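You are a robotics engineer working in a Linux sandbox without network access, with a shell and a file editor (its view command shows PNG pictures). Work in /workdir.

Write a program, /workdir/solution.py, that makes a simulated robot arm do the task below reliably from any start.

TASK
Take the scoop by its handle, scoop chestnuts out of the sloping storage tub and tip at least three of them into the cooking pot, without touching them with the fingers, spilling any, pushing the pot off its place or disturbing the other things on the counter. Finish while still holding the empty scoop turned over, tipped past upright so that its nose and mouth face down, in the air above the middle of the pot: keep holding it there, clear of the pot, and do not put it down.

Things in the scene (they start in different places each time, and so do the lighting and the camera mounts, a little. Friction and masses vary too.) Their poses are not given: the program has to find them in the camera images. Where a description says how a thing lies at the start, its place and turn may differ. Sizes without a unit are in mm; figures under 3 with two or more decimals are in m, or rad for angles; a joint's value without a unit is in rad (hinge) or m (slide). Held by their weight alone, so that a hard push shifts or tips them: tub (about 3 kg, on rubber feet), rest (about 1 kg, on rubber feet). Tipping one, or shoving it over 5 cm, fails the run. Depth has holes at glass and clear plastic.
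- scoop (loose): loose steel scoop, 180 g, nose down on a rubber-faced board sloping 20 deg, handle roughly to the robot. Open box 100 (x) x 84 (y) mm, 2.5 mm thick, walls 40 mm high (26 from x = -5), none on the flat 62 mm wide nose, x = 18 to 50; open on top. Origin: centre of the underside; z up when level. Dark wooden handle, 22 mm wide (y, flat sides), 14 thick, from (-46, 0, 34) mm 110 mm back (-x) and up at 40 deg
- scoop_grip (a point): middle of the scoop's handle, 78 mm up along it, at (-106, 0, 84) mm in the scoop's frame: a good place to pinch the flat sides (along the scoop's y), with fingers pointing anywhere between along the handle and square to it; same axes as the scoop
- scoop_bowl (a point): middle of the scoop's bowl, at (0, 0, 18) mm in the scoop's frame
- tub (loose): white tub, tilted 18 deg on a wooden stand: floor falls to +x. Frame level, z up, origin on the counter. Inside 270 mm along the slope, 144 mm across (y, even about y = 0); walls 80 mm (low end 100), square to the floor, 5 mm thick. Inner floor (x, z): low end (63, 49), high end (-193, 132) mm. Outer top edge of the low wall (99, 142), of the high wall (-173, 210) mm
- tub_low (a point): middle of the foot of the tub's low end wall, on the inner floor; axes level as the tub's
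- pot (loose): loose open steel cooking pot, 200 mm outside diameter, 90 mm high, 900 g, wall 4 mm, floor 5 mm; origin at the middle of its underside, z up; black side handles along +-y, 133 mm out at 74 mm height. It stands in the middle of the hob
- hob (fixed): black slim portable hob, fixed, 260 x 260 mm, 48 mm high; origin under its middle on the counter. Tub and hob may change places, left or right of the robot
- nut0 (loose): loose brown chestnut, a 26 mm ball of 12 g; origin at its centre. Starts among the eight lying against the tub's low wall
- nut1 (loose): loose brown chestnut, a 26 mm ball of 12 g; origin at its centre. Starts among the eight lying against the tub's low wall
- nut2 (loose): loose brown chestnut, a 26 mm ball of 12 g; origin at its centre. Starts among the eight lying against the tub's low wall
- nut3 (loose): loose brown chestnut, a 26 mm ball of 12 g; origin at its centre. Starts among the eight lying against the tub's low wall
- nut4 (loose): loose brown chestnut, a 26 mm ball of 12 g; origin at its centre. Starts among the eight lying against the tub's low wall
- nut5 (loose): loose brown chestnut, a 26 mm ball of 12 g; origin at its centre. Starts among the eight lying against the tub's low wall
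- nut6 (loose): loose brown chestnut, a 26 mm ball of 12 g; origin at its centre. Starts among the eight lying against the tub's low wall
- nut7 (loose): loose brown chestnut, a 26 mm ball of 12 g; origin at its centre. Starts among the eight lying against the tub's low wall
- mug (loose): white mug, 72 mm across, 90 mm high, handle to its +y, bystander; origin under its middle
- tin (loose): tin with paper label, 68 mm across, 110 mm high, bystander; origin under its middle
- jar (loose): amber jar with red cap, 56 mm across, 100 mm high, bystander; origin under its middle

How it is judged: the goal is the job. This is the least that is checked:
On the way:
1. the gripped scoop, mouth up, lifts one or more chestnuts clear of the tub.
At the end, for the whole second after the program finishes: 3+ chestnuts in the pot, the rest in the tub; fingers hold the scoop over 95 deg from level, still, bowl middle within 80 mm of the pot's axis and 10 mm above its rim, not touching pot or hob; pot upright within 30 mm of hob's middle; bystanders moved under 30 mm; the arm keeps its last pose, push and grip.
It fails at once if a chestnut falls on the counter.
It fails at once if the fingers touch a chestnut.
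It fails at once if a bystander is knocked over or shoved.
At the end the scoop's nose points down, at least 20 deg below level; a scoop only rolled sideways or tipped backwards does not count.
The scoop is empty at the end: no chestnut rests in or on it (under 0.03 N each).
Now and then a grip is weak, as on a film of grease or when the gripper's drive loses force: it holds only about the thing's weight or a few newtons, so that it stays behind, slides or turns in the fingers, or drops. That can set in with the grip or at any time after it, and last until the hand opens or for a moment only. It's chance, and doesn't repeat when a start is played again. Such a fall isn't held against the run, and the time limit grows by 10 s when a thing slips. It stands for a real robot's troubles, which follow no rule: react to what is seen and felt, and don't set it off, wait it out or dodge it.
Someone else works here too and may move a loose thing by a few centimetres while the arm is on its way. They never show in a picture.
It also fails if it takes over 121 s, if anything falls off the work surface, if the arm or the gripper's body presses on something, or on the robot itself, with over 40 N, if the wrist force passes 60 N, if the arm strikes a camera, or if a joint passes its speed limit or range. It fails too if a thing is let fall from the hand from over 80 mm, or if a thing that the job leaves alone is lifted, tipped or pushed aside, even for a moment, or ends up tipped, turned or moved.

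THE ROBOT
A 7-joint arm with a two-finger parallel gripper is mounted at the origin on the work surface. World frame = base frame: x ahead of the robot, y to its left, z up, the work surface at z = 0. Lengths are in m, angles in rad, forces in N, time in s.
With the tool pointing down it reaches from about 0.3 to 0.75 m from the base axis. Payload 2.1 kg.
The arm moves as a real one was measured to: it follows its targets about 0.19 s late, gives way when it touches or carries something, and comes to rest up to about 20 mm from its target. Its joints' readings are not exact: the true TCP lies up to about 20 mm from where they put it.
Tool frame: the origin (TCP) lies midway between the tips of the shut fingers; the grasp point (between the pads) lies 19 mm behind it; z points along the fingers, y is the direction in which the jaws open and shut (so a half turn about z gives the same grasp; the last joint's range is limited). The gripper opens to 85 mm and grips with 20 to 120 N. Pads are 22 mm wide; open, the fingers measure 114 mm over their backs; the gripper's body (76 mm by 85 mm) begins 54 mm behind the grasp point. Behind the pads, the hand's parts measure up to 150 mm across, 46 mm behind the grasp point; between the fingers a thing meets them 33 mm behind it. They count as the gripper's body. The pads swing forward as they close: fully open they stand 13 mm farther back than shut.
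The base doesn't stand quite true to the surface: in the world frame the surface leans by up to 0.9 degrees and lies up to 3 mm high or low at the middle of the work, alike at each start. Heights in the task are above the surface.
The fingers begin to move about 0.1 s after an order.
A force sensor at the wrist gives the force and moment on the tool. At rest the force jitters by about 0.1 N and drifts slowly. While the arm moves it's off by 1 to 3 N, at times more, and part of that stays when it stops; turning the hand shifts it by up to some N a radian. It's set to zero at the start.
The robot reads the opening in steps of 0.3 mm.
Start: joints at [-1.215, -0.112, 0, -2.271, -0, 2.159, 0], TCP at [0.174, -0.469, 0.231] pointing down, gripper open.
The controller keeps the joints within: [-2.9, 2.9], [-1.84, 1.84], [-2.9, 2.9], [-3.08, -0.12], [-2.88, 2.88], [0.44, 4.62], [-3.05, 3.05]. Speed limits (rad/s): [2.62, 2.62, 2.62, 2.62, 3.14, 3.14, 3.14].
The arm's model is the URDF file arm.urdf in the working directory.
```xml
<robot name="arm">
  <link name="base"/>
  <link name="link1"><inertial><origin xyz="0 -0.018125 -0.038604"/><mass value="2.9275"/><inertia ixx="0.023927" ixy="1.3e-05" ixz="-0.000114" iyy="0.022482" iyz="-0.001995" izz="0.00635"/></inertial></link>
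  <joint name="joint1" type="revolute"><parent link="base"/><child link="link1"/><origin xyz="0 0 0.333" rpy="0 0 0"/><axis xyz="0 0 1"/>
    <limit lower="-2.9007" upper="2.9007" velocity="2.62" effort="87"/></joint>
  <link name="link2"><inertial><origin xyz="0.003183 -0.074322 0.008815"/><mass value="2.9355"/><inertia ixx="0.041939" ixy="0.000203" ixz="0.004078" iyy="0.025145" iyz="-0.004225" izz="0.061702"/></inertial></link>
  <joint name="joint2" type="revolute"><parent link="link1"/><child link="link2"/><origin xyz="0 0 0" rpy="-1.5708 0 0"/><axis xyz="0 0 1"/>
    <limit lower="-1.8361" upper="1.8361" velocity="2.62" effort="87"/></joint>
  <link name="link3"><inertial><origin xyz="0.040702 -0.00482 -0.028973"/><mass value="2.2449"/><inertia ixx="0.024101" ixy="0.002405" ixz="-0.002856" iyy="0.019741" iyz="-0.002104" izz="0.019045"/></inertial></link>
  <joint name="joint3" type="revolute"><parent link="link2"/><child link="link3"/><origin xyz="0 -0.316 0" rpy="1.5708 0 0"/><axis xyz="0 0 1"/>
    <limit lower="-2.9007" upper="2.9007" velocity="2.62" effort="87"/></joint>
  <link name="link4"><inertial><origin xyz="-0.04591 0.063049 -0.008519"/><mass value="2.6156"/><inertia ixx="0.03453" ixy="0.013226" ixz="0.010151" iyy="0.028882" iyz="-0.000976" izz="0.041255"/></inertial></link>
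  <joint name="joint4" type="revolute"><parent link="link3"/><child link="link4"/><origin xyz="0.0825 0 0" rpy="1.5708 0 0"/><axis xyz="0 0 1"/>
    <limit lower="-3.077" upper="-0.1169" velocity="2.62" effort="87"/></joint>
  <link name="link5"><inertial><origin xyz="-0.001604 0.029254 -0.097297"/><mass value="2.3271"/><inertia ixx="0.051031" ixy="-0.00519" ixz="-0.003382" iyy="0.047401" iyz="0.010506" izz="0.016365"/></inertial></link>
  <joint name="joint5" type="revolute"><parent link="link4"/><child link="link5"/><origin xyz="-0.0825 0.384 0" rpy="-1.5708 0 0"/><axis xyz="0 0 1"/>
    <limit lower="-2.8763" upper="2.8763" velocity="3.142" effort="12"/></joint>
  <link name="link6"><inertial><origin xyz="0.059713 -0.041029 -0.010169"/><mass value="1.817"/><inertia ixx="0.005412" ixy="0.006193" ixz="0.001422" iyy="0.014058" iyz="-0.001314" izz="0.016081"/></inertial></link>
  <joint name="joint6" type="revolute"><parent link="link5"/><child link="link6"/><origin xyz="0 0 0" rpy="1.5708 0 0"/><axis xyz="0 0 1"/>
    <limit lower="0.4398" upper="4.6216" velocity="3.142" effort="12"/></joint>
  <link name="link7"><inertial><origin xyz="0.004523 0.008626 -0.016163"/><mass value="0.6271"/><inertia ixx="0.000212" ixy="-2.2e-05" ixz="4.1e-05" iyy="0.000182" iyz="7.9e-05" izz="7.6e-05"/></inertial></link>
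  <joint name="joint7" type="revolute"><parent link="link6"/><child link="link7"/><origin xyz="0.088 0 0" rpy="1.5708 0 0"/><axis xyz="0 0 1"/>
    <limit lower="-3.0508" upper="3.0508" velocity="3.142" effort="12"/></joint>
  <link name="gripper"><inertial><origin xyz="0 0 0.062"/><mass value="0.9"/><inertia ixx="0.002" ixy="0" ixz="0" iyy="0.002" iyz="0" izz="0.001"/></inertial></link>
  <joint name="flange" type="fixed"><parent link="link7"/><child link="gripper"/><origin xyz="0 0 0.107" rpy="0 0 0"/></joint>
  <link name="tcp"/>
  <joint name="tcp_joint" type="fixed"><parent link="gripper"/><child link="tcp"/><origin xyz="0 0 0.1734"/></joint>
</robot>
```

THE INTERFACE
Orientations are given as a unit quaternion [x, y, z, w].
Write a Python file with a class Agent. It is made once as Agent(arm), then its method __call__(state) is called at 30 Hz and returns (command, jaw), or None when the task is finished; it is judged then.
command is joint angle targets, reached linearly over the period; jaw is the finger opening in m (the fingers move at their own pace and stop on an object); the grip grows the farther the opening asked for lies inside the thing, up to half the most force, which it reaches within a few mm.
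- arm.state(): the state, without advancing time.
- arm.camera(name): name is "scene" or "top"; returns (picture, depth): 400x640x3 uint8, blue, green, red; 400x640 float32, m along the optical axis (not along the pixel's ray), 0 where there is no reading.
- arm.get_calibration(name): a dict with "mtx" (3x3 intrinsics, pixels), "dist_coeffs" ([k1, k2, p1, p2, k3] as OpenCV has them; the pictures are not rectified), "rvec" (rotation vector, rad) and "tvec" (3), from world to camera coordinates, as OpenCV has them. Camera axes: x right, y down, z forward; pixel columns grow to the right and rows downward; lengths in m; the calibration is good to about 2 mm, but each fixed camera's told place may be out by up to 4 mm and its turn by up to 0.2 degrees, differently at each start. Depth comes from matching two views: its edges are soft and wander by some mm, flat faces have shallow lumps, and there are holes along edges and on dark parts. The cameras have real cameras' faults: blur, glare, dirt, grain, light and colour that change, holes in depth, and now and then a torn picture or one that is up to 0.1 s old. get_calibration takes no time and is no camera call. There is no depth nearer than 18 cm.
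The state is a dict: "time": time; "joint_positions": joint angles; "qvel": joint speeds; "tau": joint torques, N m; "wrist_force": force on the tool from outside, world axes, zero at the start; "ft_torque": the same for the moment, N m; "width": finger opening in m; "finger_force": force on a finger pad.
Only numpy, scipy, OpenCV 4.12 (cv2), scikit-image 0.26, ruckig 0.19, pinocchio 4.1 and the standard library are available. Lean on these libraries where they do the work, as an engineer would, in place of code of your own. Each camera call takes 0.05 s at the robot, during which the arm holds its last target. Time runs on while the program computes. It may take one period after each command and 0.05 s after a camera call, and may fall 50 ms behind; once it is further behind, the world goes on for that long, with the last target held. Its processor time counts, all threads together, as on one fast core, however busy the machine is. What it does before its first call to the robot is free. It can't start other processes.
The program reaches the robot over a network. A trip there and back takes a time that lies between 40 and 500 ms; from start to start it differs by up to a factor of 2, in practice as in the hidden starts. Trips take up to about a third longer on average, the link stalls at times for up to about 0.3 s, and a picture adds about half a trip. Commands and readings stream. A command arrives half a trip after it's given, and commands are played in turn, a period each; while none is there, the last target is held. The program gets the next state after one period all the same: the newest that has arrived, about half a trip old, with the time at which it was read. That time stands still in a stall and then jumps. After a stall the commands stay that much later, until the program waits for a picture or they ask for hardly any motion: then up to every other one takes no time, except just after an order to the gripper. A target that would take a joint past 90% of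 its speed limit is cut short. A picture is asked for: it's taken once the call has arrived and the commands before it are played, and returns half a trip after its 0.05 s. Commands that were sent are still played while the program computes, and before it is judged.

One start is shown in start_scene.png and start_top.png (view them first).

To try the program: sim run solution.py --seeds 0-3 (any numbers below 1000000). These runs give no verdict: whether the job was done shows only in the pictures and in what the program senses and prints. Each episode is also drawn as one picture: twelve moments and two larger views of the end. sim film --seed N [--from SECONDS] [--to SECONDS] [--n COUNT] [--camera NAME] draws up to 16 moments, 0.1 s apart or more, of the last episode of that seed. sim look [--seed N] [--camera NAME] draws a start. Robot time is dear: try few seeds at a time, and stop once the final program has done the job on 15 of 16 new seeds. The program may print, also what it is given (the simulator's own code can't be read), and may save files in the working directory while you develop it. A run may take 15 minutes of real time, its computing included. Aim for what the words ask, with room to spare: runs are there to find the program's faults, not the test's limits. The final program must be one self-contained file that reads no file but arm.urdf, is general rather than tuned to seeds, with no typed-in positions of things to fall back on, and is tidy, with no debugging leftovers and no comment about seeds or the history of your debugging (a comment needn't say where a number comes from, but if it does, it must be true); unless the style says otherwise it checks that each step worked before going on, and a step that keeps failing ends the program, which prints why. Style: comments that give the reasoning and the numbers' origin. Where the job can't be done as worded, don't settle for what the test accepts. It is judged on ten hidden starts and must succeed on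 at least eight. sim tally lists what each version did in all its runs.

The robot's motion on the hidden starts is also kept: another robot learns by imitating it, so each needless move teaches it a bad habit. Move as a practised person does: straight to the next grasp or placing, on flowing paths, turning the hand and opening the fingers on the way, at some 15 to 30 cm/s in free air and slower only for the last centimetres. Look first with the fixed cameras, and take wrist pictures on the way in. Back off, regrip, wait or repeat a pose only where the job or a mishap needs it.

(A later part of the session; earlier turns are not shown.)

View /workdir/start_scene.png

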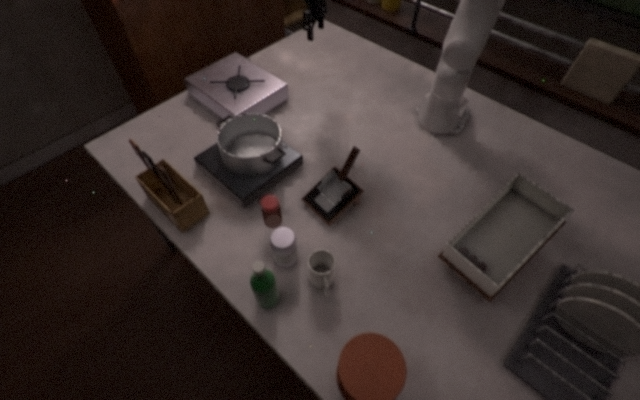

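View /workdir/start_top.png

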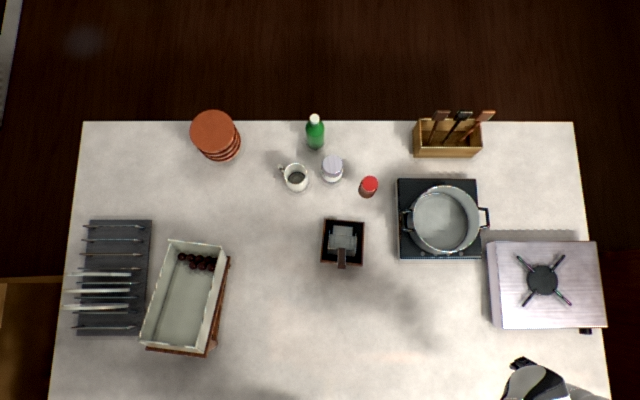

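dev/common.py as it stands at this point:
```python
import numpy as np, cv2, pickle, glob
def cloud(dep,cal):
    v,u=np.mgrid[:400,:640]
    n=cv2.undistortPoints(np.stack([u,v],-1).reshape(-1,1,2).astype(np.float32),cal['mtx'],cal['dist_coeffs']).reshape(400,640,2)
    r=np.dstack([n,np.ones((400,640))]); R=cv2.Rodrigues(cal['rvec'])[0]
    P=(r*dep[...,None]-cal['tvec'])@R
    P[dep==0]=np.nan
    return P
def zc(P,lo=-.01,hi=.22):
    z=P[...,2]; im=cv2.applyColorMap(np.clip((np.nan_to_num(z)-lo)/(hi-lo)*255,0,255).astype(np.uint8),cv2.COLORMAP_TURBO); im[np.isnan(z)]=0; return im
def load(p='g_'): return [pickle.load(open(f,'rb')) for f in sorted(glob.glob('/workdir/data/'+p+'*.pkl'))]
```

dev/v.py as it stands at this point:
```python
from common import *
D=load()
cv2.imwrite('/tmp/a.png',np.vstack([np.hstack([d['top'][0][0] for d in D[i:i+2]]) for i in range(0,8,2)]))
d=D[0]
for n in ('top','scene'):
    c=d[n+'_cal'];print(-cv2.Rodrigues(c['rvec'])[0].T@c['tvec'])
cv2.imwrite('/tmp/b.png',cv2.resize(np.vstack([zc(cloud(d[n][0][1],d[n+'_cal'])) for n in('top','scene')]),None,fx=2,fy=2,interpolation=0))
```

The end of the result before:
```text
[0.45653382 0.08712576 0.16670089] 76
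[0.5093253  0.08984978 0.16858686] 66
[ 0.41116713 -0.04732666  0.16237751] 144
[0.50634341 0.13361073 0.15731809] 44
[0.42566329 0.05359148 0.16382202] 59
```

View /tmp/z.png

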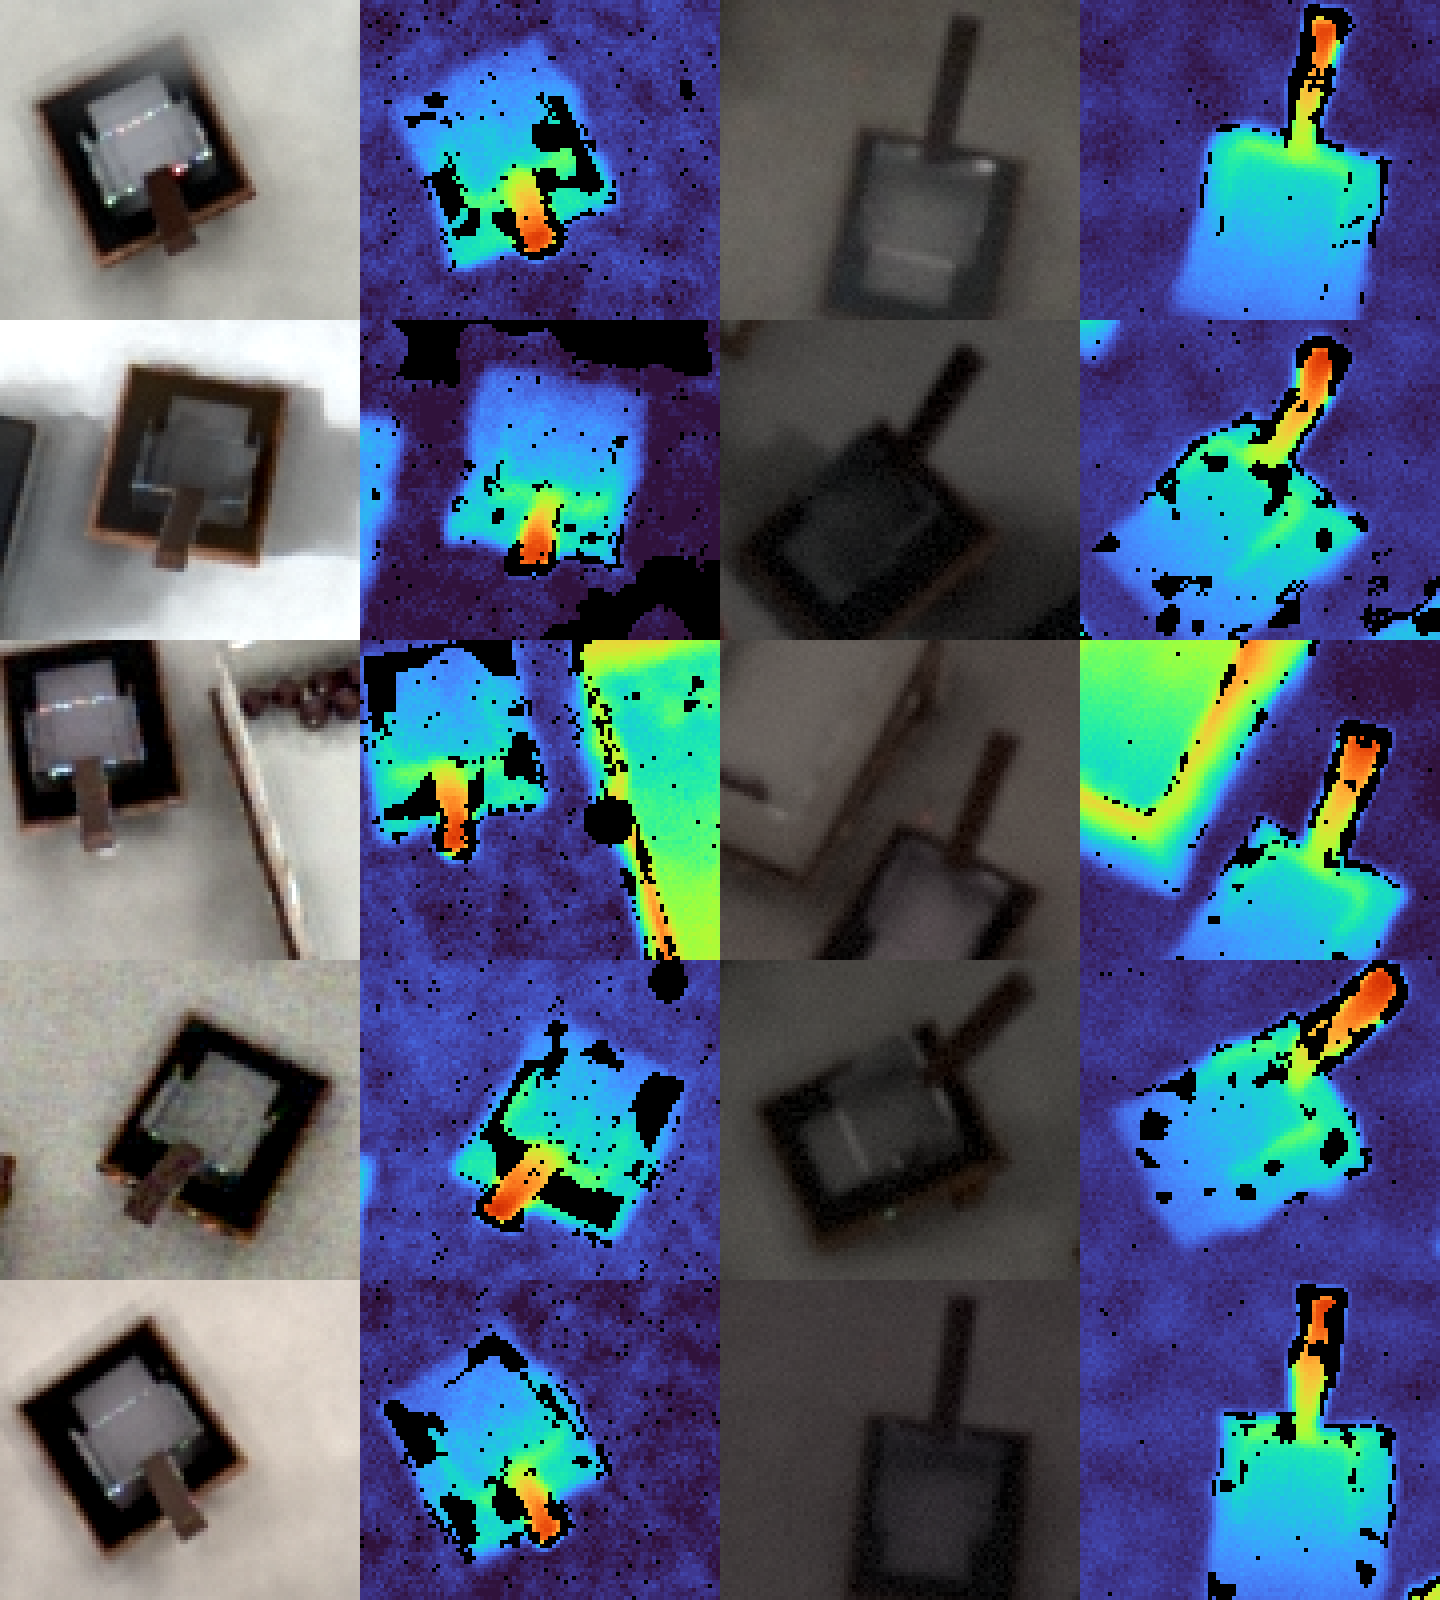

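```bash
cd /workdir; cat > dev/v3.py <<'E'
from common import *
for d in load():
  for n in('top','scene'):
    rs=[]
    for i in (0,1):
        P=cloud(d[n][i][1],d[n+'_cal']); m=(abs(P[...,2])<.02)&(P[...,0]>.2)&(P[...,0]<.8)&(abs(P[...,1])<.6)
        A=np.dstack([P[...,0]-.5,P[...,1],np.ones((400,640))])
        for k in range(3):
            c=np.linalg.lstsq(A[m],P[m][:,2],rcond=None)[0]; r=P[...,2]-A@c; m&=abs(r)<.009
        rs.append(np.where(m,r,np.nan)); print(n,(c*1000).round(1),'sd %.1f'%(r[m].std()*1e3),end=' | ')
    print('diff sd %.1f'%(np.nanstd(rs[0]-rs[1])*1e3))
E
python dev/v3.py
cat > dev/ident.py <<'E'
import numpy as np, pickle, time, pinocchio as pin
from scipy.spatial.transform import Rotation as Rot
class Agent:
    def __init__(s, arm):
        s.arm=arm; s.m=pin.buildModelFromUrdf('arm.urdf'); s.d=s.m.createData(); s.f=s.m.getFrameId('tcp'); s.g=None; s.log=[]; s.pics=[]
    def fk(s,q):
        pin.framesForwardKinematics(s.m,s.d,q); return s.d.oMf[s.f].copy()
    def ik(s,T,q):
        q=q.copy()
        for i in range(100):
            C=s.fk(q); e=np.r_[T.translation-C.translation,pin.log3(T.rotation@C.rotation.T)]
            J=pin.computeFrameJacobian(s.m,s.d,q,s.f,pin.LOCAL_WORLD_ALIGNED)
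            q+=.3*J.T@np.linalg.solve(J@J.T+1e-4*np.eye(6),e)
        return q
    def pose(s,p,yaw,el):
        return pin.SE3(Rot.from_euler('ZY',[yaw,el-90],degrees=True).as_matrix()@np.diag([1.,-1,-1]),np.array(p))
    def run(s):
        q=s.st['joint_positions'].copy(); print(s.fk(q))
        for p,yaw,el,T,jaw,pic in [([.43,.03,.27],0,100,2.5,.06,1),([.43,.03,.24],0,100,1,.06,0),([.44,.03,.24],0,100,1,.085,1),([.35,.3,.33],0,105,2,.022,1),([.45,.3,.30],0,105,3,.022,0),([.45,.3,.33],0,68,2,.06,1)]:
            q1=s.ik(s.pose(p,yaw,el),q); n=int(T*30)
            for i in range(n+30):
                u=min(1,(i+1)/n); yield q+(q1-q)*u**3*(10-15*u+6*u*u),jaw
            q=q1
            if pic: s.pics.append({n:s.arm.camera(n) for n in('top','scene')}|{'st':s.arm.state()})
        pickle.dump(dict(log=s.log,pics=s.pics,cal={n:s.arm.get_calibration(n) for n in('top','scene')}),open('data/i_%d.pkl'%(time.time()*1000),'wb'))
    def __call__(s, st):
        s.st=st
        s.g=s.g or s.run()
        c=next(s.g,None)
        if c: s.log.append((st,c))
        return c
E
sim run dev/ident.py --seeds 0-2; ls pics run* data
```

```text
top [ 7.   1.3 -0.3] sd 3.6 | top [ 6.7  1.5 -0.2] sd 3.6 | diff sd 4.6
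scene [ 8.5  4.1 -2. ] sd 2.7 | scene [ 8.3  4.1 -2.1] sd 2.7 | diff sd 2.9
top [ 9.   5.2 -8. ] sd 3.6 | top [ 8.5  5.3 -8.1] sd 3.6 | diff sd 4.5
scene [10.3  2.   0.1] sd 2.7 | scene [9.7 2.  0.2] sd 2.7 | diff sd 2.8
top [ 8.6 -1.1  0.7] sd 3.7 | top [ 8.  -1.3  0.8] sd 3.7 | diff sd 4.6
scene [11.1  0.1 -3.3] sd 2.7 | scene [10.4  0.8 -3.3] sd 2.7 | diff sd 2.9
top [10.1  3.   3.6] sd 3.6 | top [9.1 2.7 3.6] sd 3.6 | diff sd 4.6
scene [ 7.4  3.8 -0.3] sd 2.6 | scene [ 7.7  4.2 -0.6] sd 2.6 | diff sd 2.9
top [ 8.9  3.1 -3.7] sd 3.7 | top [ 7.9  2.9 -3.8] sd 3.7 | diff sd 4.6
scene [6.2 0.6 1.6] sd 2.7 | scene [5.3 0.9 1.7] sd 2.7 | diff sd 2.9
top [ 9.3  2.4 -4.6] sd 3.6 | top [ 9.6  2.1 -4.6] sd 3.7 | diff sd 4.6
scene [ 8.1 -0.3  3.8] sd 2.8 | scene [ 8.3 -0.1  3.6] sd 2.8 | diff sd 2.9
top [12.2  0.5 -1. ] sd 3.6 | top [12.   0.6 -1.1] sd 3.6 | diff sd 4.6
scene [ 7.   1.7 -5.5] sd 2.5 | scene [ 7.8  1.8 -5.5] sd 2.5 | diff sd 2.8
top [12.1 -0.7  5. ] sd 3.5 | top [11.4 -0.5  4.8] sd 3.6 | diff sd 4.5
scene [11.7  1.7 -2.7] sd 2.7 | scene [10.9  1.9 -2.7] sd 2.7 | diff sd 2.9
seed 0: ran (21.77 s)
  peaks (forces smoothed over 0.04 s; joint_speed as a share of its limit): {'wrist_N': 1.02, 'joint_speed': 0.27}
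  printed:
      R =
        0.348323    -0.937374 -0.000691462
       -0.937373    -0.348323   0.00187263
     -0.00199621 -4.12127e-06    -0.999998
      p =    0.1742 -0.468738  0.230253
seed 1: ran (21.6 s)
  peaks (forces smoothed over 0.04 s; joint_speed as a share of its limit): {'wrist_N': 1.0, 'joint_speed': 0.27}
  printed:
      R =
        0.348348    -0.937365 -0.000679901
       -0.937363    -0.348348    0.0018623
      -0.0019825 -1.14133e-05    -0.999998
      p =  0.174199 -0.468743   0.23024
seed 2: ran (22.57 s)
  peaks (forces smoothed over 0.04 s; joint_speed as a share of its limit): {'wrist_N': 1.0, 'joint_speed': 0.27}
  printed:
      R =
        0.348381    -0.937353 -0.000686174
       -0.937351    -0.348382   0.00182665
     -0.00195127  6.81482e-06    -0.999998
      p =  0.174217 -0.468749  0.230249
seed 0 drawn, picture: /workdir/pics/film_11_0.png
seed 1 drawn, picture: /workdir/pics/film_11_1.png
seed 2 drawn, picture: /workdir/pics/film_11_2.png
3 run
data:
g_1799216760166.pkl
g_1799216760324.pkl
g_1799216760513.pkl
g_1799216760549.pkl
g_1799216766170.pkl
g_1799216766634.pkl
g_1799216766980.pkl
g_1799216767086.pkl
i_1799218376463.pkl
i_1799218376743.pkl
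i_1799218377038.pkl

pics:
film_11_0.png
film_11_1.png
film_11_2.png
look_1.png
ls: cannot access 'run*': No such file or directory
```

```bash
cd /workdir; cat >> dev/common.py <<'E'
import pinocchio as pin
_m=pin.buildModelFromUrdf('/workdir/arm.urdf');_d=_m.createData();_f=_m.getFrameId('tcp')
def fk(q):
    pin.framesForwardKinematics(_m,_d,np.array(q)); return _d.oMf[_f].homogeneous.copy()
np.set_printoptions(precision=2,suppress=True,linewidth=170)
COL=[(0,0,220),(0,160,0),(220,0,0),(0,150,200),(180,0,180),(160,160,0),(0,0,0)]
def plot(panels,f='/tmp/p.png',W=1400,H=200):
    ims=[]
    t0=min(p[1][0] for p in panels);t1=max(p[1][-1] for p in panels)
    for name,t,Y in panels:
        Y=np.array(Y,float).reshape(len(t),-1); t=np.array(t); im=np.full((H,W,3),255,np.uint8); lo,hi=np.nanmin(Y),np.nanmax(Y)+1e-9
        X=lambda t:(50+(t-t0)/(t1-t0)*(W-60)); Yy=lambda y:H-12-(y-lo)/(hi-lo)*(H-24)
        for s in range(int(t0)+1,int(t1)+1):
            cv2.line(im,(int(X(s)),0),(int(X(s)),H),(225,)*3); cv2.putText(im,str(s),(int(X(s)),H-2),0,.33,(0,0,0))
        for y in np.linspace(lo,hi,5): cv2.putText(im,'%.3g'%y,(0,int(Yy(y))+4),0,.38,(0,0,0)); cv2.line(im,(50,int(Yy(y))),(W,int(Yy(y))),(235,)*3)
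        if lo<0<hi: cv2.line(im,(50,int(Yy(0))),(W,int(Yy(0))),(150,)*3)
        for k in range(Y.shape[1]): cv2.polylines(im,[np.c_[X(t),Yy(Y[:,k])].astype(np.int32)],False,COL[k%7],1,cv2.LINE_AA)
        cv2.putText(im,name,(60,14),0,.5,(0,0,0)); ims.append(im)
    cv2.imwrite(f,np.vstack(ims))
E
cat > dev/v4.py <<'E'
from common import *
D=load('i_'); pan=[]
for d in D[:2]:
    L=d['log']; t=[s['time'] for s,c in L]
    pan+=[('q-cmd mrad',t,[np.clip(1e3*(s['joint_positions']-c[0]),-40,40) for s,c in L]),('tcp-cmd mm',t,[np.clip(1e3*(fk(s['joint_positions'])-fk(c[0]))[:3,3],-30,30) for s,c in L]),('F',t,[s['wrist_force'] for s,c in L]),('M',t,[s['ft_torque'] for s,c in L])]
plot(pan)
rows=[]
for d in D:
  for n in('top','scene'):
    row=[]
    for p in d['pics'][1:]:
        T=fk(p['st']['joint_positions']); k=d['cal'][n]; c=T[:3,3]
        u,v=cv2.projectPoints(c[None].copy(),k['rvec'],k['tvec'],k['mtx'],k['dist_coeffs'])[0].ravel()
        for im in (p[n][0],zc(cloud(p[n][1],k),.1,.5)):
            im=cv2.resize(cv2.getRectSubPix(im,(90,100),(round(u)-.5,round(v)-20.5)),None,fx=3,fy=3,interpolation=0); cv2.circle(im,(136,211),2,(0,255,0),-1); row.append(im)
    rows.append(np.hstack(row))
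cv2.imwrite('/tmp/a.png',np.vstack(rows))
E
python dev/v4.py
```

View /tmp/p.png

View /tmp/a.png

View /workdir/pics/film_11_0.png

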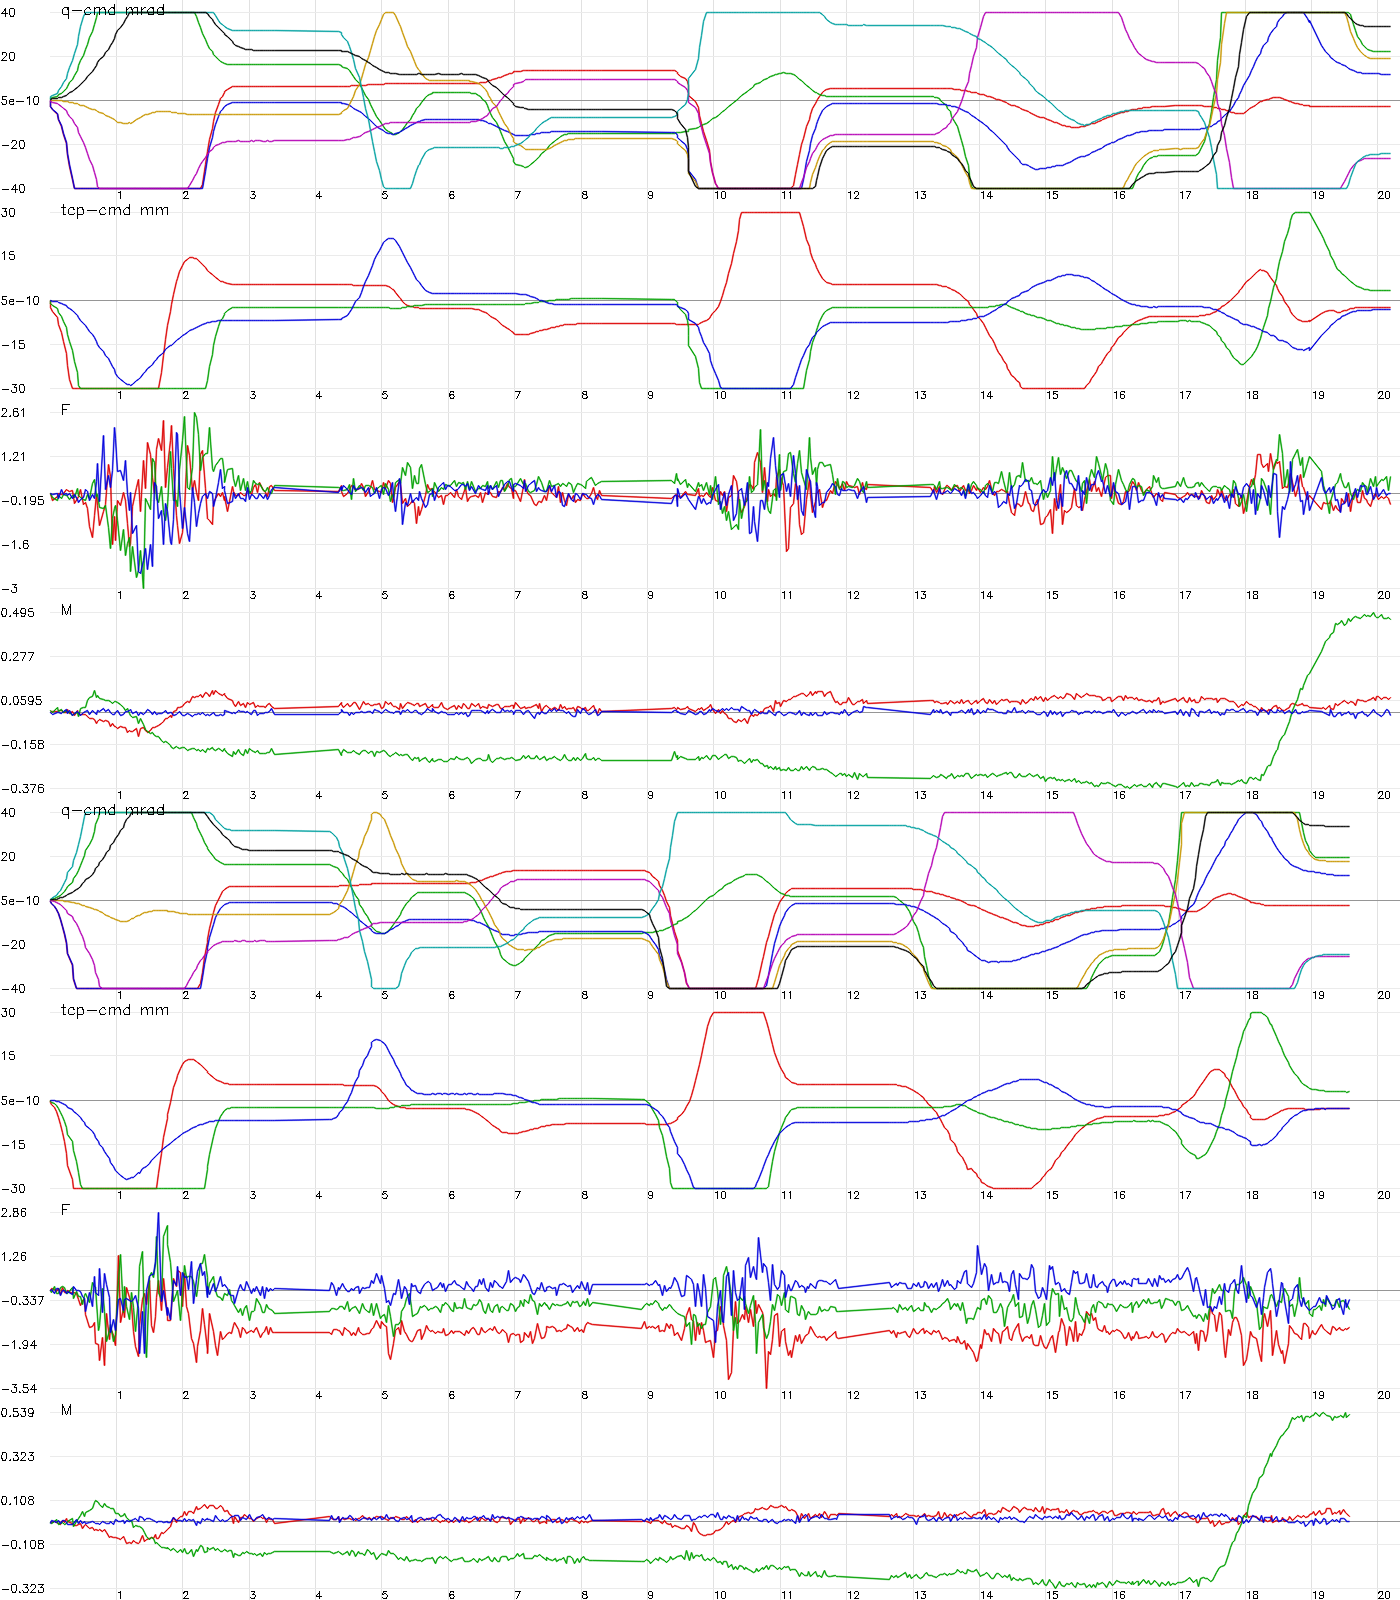

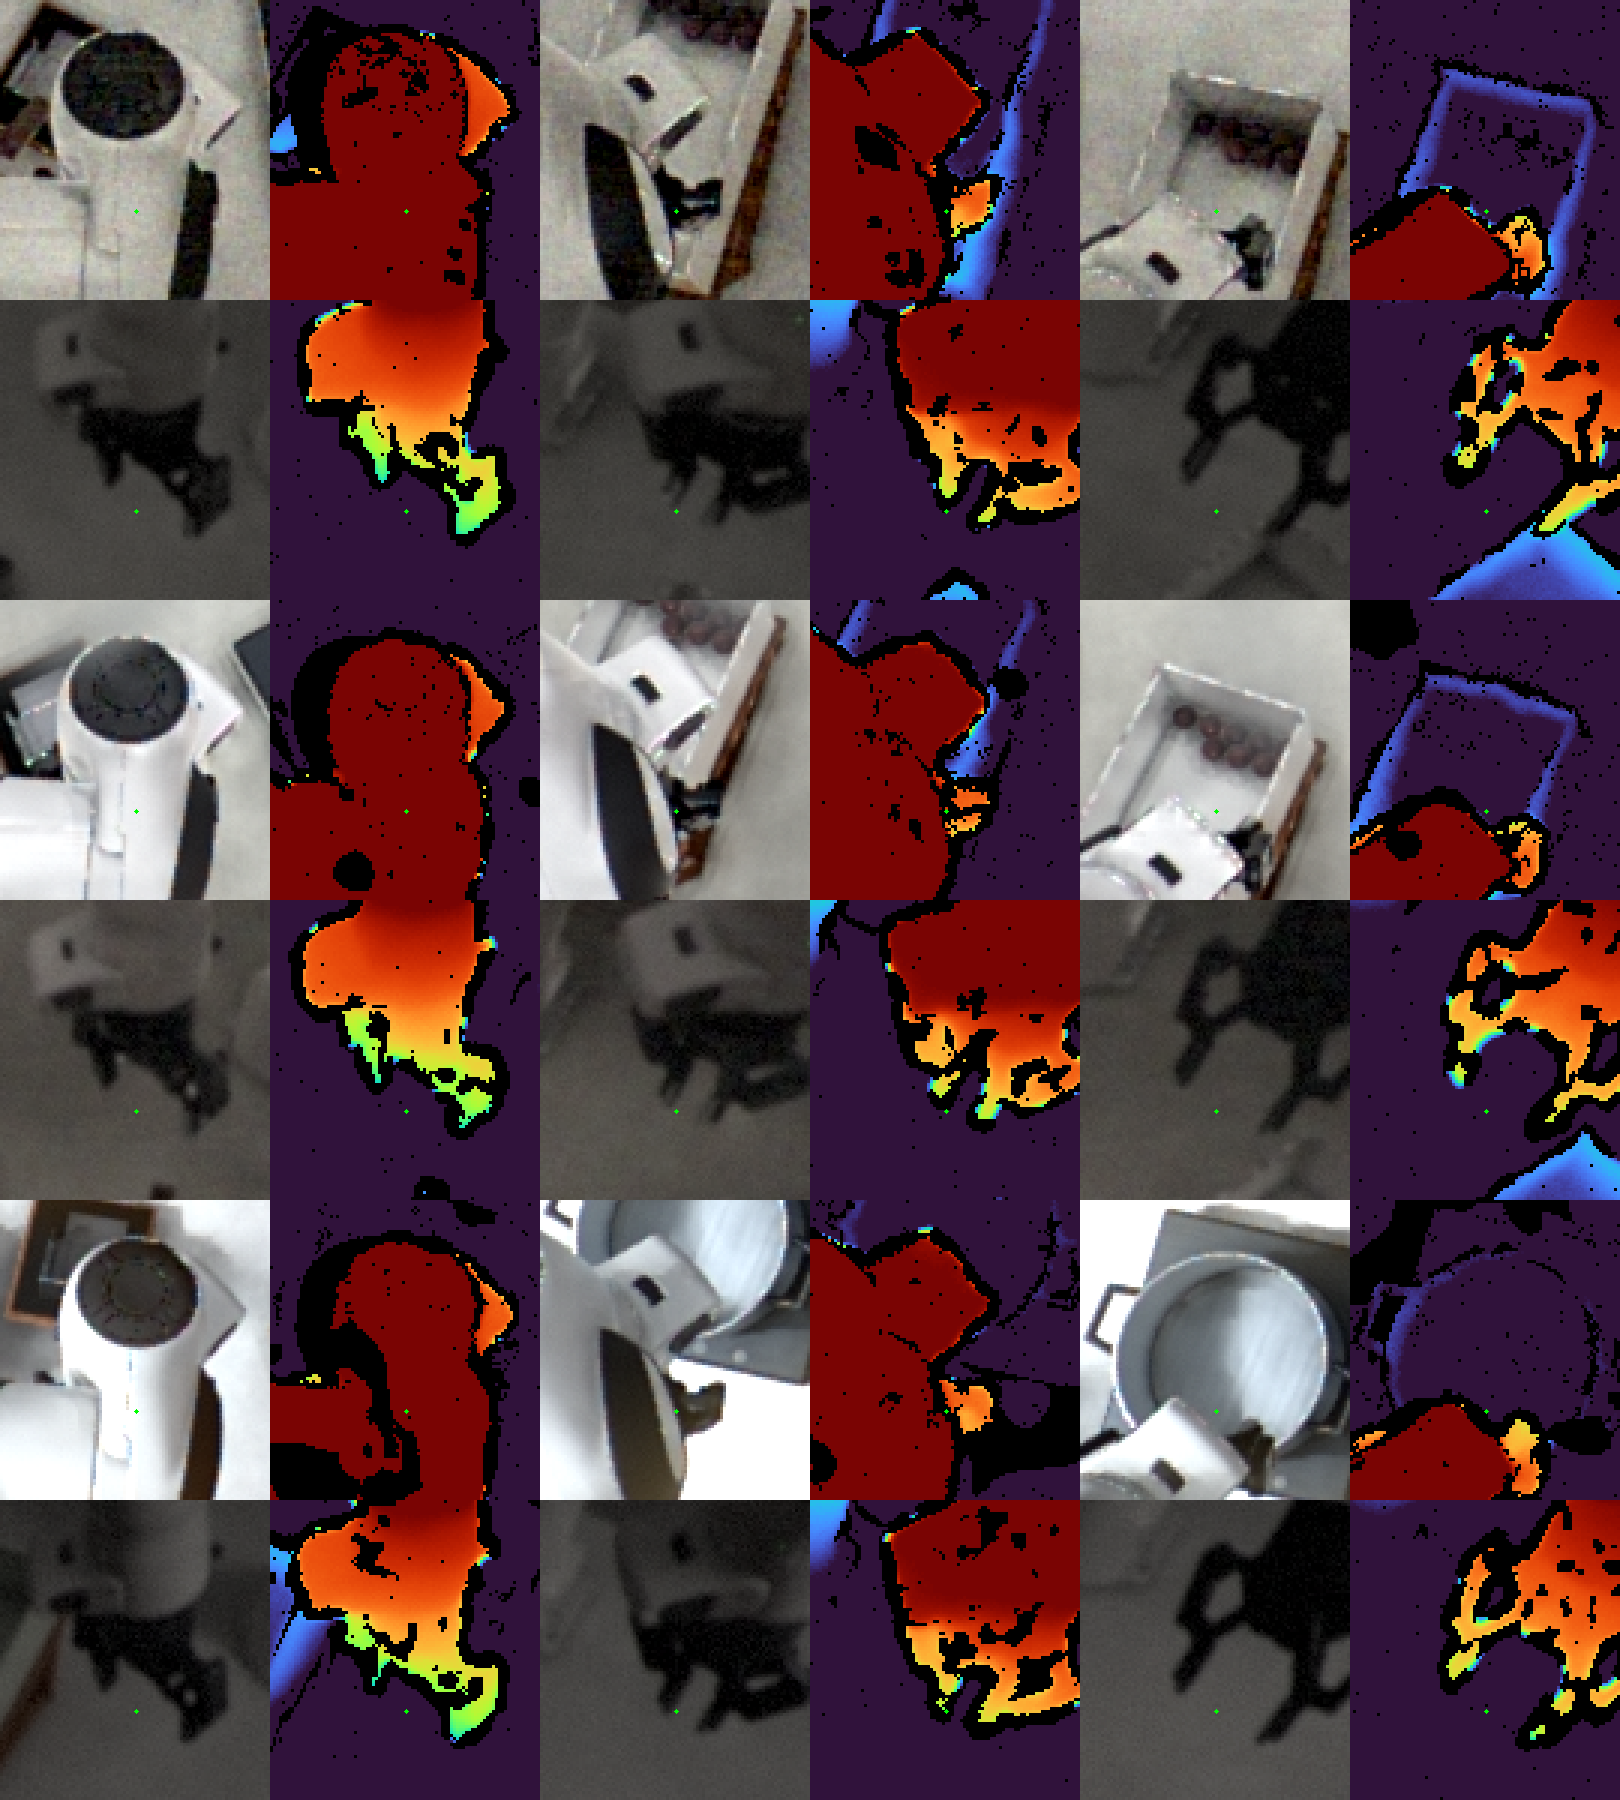

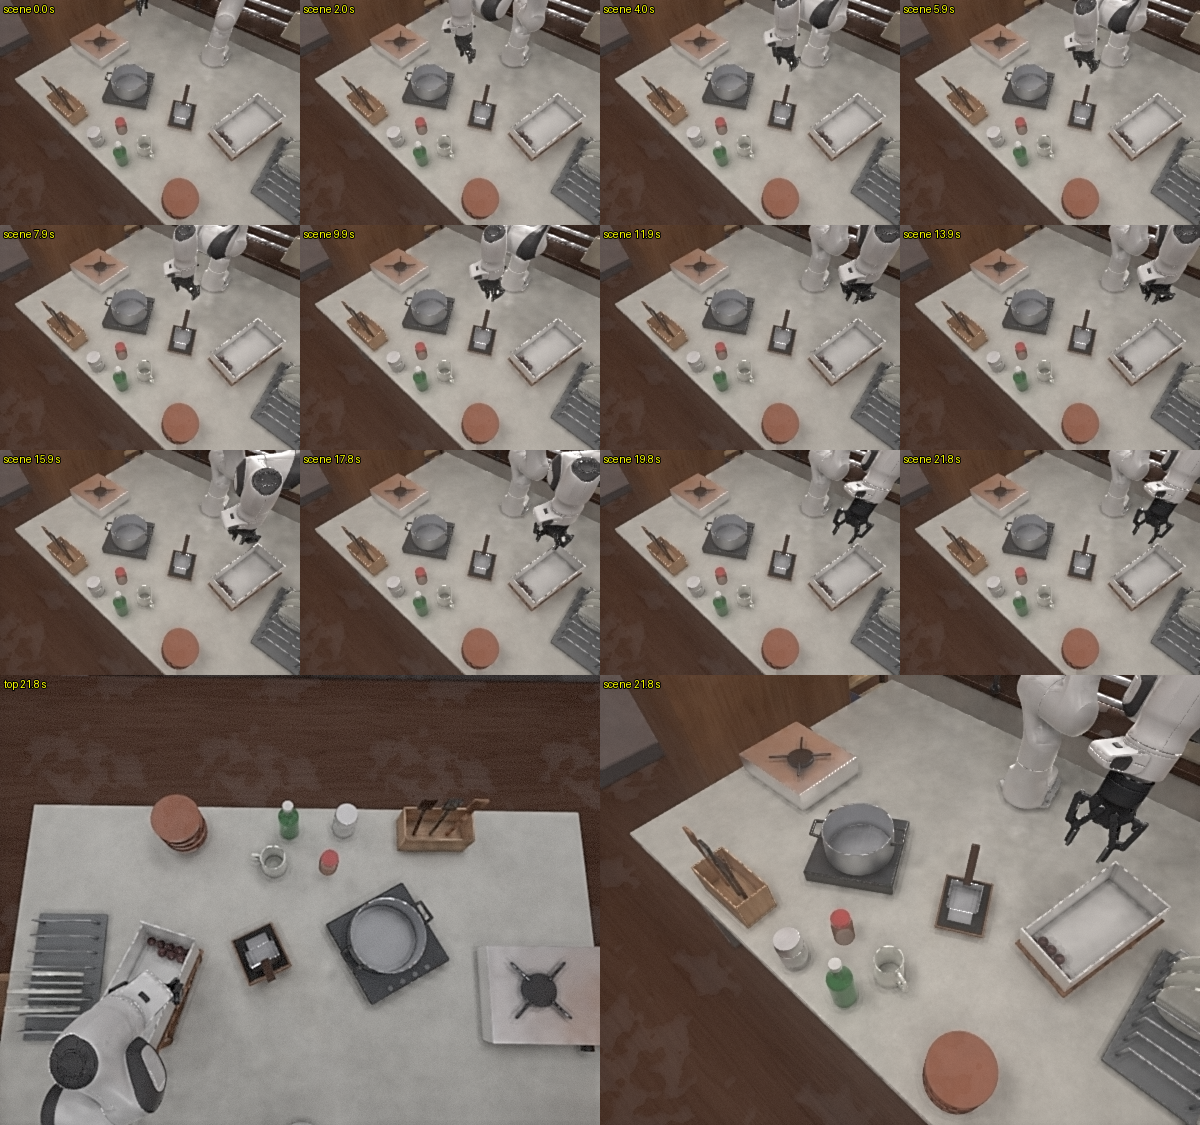

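```bash
cd /workdir; cat > dev/v5.py <<'E'
from common import *
from common import _m,_d,_f
D=load('i_'); d=D[0]; L=d['log']
t=np.array([s['time'] for s,c in L]); q=np.array([s['joint_positions'] for s,c in L]); v=np.array([s['qvel'] for s,c in L]); c=np.array([c[0] for s,c in L]); tau=np.array([s['tau'] for s,c in L])
g=np.array([pin.computeGeneralizedGravity(_m,_d,x).copy() for x in q])
print(t[:20],t[100:125])
fg=_m.getFrameId('gripper')
def K(x):
    J=pin.computeFrameJacobian(_m,_d,x,fg,pin.LOCAL_WORLD_ALIGNED); return np.diag([40,30,50,25,35,25,10.])+J.T@np.diag([400,400,400,15,15,15.])@J
def K2(x):
    J=pin.computeFrameJacobian(_m,_d,x,fg,pin.LOCAL_WORLD_ALIGNED); return np.diag([40,30,50,25,35,25,10.])+J.T@np.diag([750,750,750,15,15,15.])@J
plot([('tau-g',t,np.clip(tau-g,-3,3)),('Ke400',t,np.clip([K(a)@(b-a) for a,b in zip(q,c)],-3,3)),('Ke750',t,np.clip([K2(a)@(b-a) for a,b in zip(q,c)],-3,3)),('v',t,np.clip(v,-.1,.1))],H=300)
E
python dev/v5.py
```

View /tmp/p.png

```text
[0.   0.   0.   0.   0.   0.   0.03 0.11 0.13 0.17 0.21 0.24 0.27 0.3  0.33 0.37 0.41 0.43 0.47 0.5 ] [3.21 3.24 3.27 3.31 3.34 3.38 4.35 4.38 4.39 4.42 4.48 4.51 4.54 4.58 4.61 4.66 4.69 4.72 4.75 4.79 4.83 4.86 4.89 4.92 4.96]
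```

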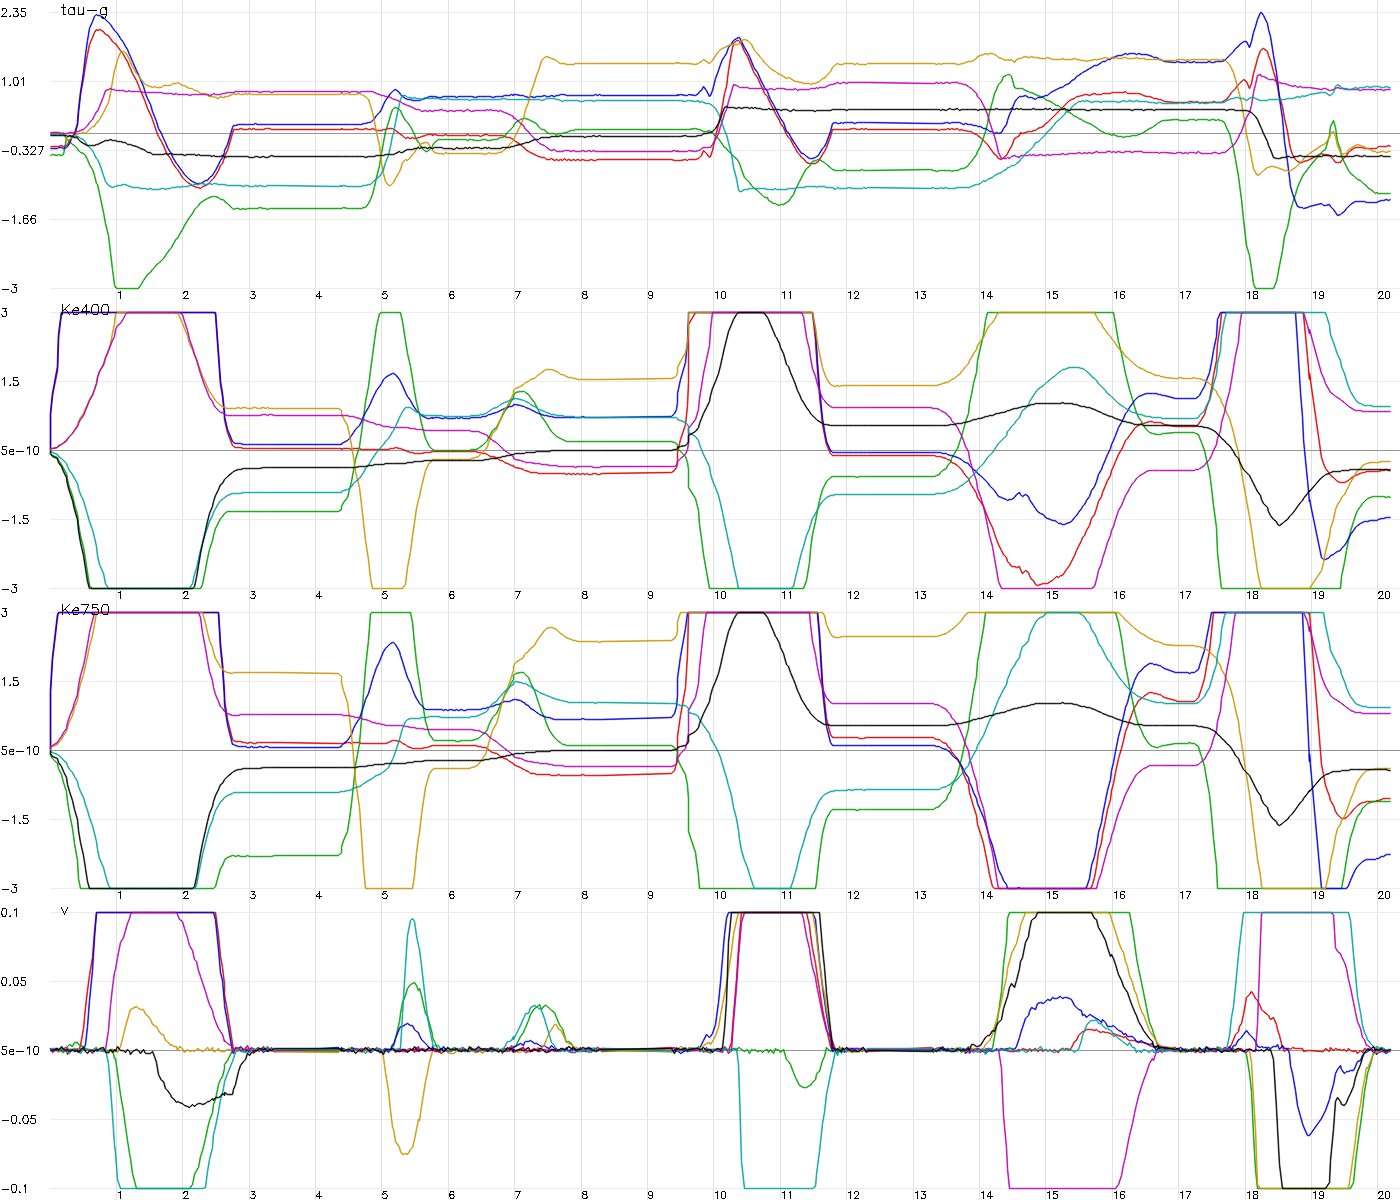

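```bash
cd /workdir; cat > dev/v6.py <<'E'
from common import *
from common import _m,_d,_f
fg=_m.getFrameId('gripper')
segs=[];FR=[]
for d in load('i_'):
    L=d['log']
    t=np.array([s['time'] for s,c in L]); q=np.array([s['joint_positions'] for s,c in L]); v=np.array([s['qvel'] for s,c in L]); c=np.array([c[0] for s,c in L]); tau=np.array([s['tau'] for s,c in L])
    g=np.array([pin.computeGeneralizedGravity(_m,_d,x).copy() for x in q]); J=np.array([pin.computeFrameJacobian(_m,_d,x,fg,pin.LOCAL_WORLD_ALIGNED).copy() for x in q])
    b=np.cumsum([0,105,60,60,90,120,90])
    for i,j in zip(b,b[1:]): segs.append((t[i:j],q[i:j],v[i:j],c[i:j],(tau-g)[i:j],J[i:j]))
    tu,k=np.unique(t,return_index=True)
    from scipy.ndimage import gaussian_filter1d as gf
    a=np.gradient(gf(v[k],1,axis=0),gf(tu,1),axis=0)
    FR.append((v[k],tau[k]-np.array([pin.rnea(_m,_d,x,y,z).copy() for x,y,z in zip(q[k],v[k],a)]),a,g[k]))
def reg(s,dl):
    t,q,v,c,y,J=s; tc=np.arange(len(t))/30; tc=tc+np.median(t-tc)+dl
    e=np.array([np.interp(t,tc,c[:,k]) for k in range(7)]).T-q; A=[]
    for x in (e,-v):
        A+=[x*np.eye(7)[k] for k in range(7)]
        for sl in (slice(0,3),slice(3,6)): A.append(np.einsum('nij,nik,nk->nj',J[:,sl],J[:,sl],x))
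    A+=[np.ones_like(e)*np.eye(7)[k] for k in range(7)]
    return np.stack(A,-1).reshape(-1,25),y.ravel()
p=np.r_[40,30,50,25,35,25,10,400,15,4,6,5,5,3,2,1,37,2,np.zeros(7)]
from scipy.optimize import least_squares
for it in range(5):
    dl=[min(np.arange(.1,.6,.004),key=lambda x:np.abs((r:=reg(s,x))[0]@p-r[1]).mean()) for s in segs]
    R=[reg(s,x) for s,x in zip(segs,dl)]; A=np.vstack([r[0] for r in R]); y=np.concatenate([r[1] for r in R])
    print('res',np.median(abs(A@p-y)))
    p=least_squares(lambda p:A@p-y,p,lambda p:A.copy(),loss='cauchy',f_scale=.03).x; print(p,np.median(abs(A@p-y)))
print(np.array(dl))
for v,r,a,g in FR+[[np.vstack(x) for x in zip(*FR)]]:
  print()
  for k in range(7):
    m=abs(v[:,k])>.012; A=np.c_[np.sign(v[m,k]),v[m,k],np.ones(m.sum()),a[m,k]]; x=np.linalg.lstsq(A,r[m,k],rcond=None)[0]; print(k,x,(A@x-r[m,k]).std().round(2))
E
python dev/v6.py
```

```text
res 0.07732260793304668
[ 44.31  30.3   45.18  27.48  35.09  25.99  10.35 389.11  13.8    5.89   6.57   5.17   5.96   3.2    2.04   1.01  34.76   1.82   0.07  -0.13   0.1   -0.14   0.03  -0.07
  -0.05] 0.025841761662203644
res 0.022182640371630327
[ 45.03  30.19  44.64  27.77  34.94  25.94  10.19 388.46  13.88   6.13   6.6    5.25   6.05   3.24   2.08   0.99  34.4    1.83   0.08  -0.13   0.1   -0.15   0.03  -0.07
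  -0.06] 0.021217184350311058
res 0.021133698749228547
[ 45.7   30.26  44.46  27.8   34.84  25.92  10.15 388.71  13.94   6.31   6.8    5.32   6.09   3.32   2.1    0.99  34.22   1.84   0.09  -0.13   0.1   -0.15   0.04  -0.08
  -0.06] 0.02045963915986071
res 0.020414710186789975
[ 45.58  30.14  44.46  27.68  34.82  25.9   10.15 389.25  13.96   6.28   6.78   5.32   6.08   3.32   2.11   0.99  34.29   1.84   0.09  -0.13   0.1   -0.15   0.04  -0.08
  -0.06] 0.020339539928152295
res 0.020339539928152295
[ 45.58  30.14  44.46  27.68  34.82  25.9   10.15 389.25  13.96   6.28   6.78   5.32   6.08   3.32   2.11   0.99  34.29   1.84   0.09  -0.13   0.1   -0.15   0.04  -0.08
  -0.06] 0.02033754959633205
[0.41 0.38 0.39 0.48 0.42 0.42 0.35 0.33 0.33 0.37 0.34 0.33 0.32 0.32 0.33 0.33 0.33 0.32]

0 [ 0.29 -0.9   0.29  0.03] 0.04
1 [ 1.05 -0.3  -0.71  0.43] 0.28
2 [ 0.98 -1.26 -0.08  0.07] 0.17
3 [ 0.96 -0.22  0.48  0.15] 0.06
4 [0.6  0.28 0.24 0.1 ] 0.05
5 [ 0.85  0.05 -0.15 -0.03] 0.06
6 [0.45 0.01 0.01 0.04] 0.01

0 [ 0.29 -0.88  0.29  0.02] 0.05
1 [ 1.08 -0.4  -0.73  0.44] 0.27
2 [ 0.96 -1.27 -0.05  0.07] 0.17
3 [ 0.96 -0.25  0.48  0.15] 0.06
4 [0.6  0.24 0.24 0.11] 0.06
5 [ 0.84  0.07 -0.16 -0.05] 0.06
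6 [0.45 0.01 0.01 0.03] 0.01

0 [ 0.3  -0.9   0.3   0.02] 0.04
1 [ 1.08 -0.41 -0.73  0.43] 0.27
2 [ 0.97 -1.34 -0.04  0.05] 0.17
3 [ 0.96 -0.24  0.48  0.15] 0.06
4 [0.6  0.28 0.24 0.1 ] 0.05
5 [ 0.84  0.06 -0.16 -0.05] 0.06
6 [0.45 0.01 0.01 0.03] 0.01

0 [ 0.29 -0.89  0.29  0.02] 0.05
1 [ 1.07 -0.37 -0.72  0.44] 0.27
2 [ 0.97 -1.29 -0.06  0.06] 0.17
3 [ 0.96 -0.23  0.48  0.15] 0.06
4 [0.6  0.26 0.24 0.11] 0.05
5 [ 0.84  0.06 -0.16 -0.04] 0.06
6 [0.45 0.01 0.01 0.03] 0.01
```

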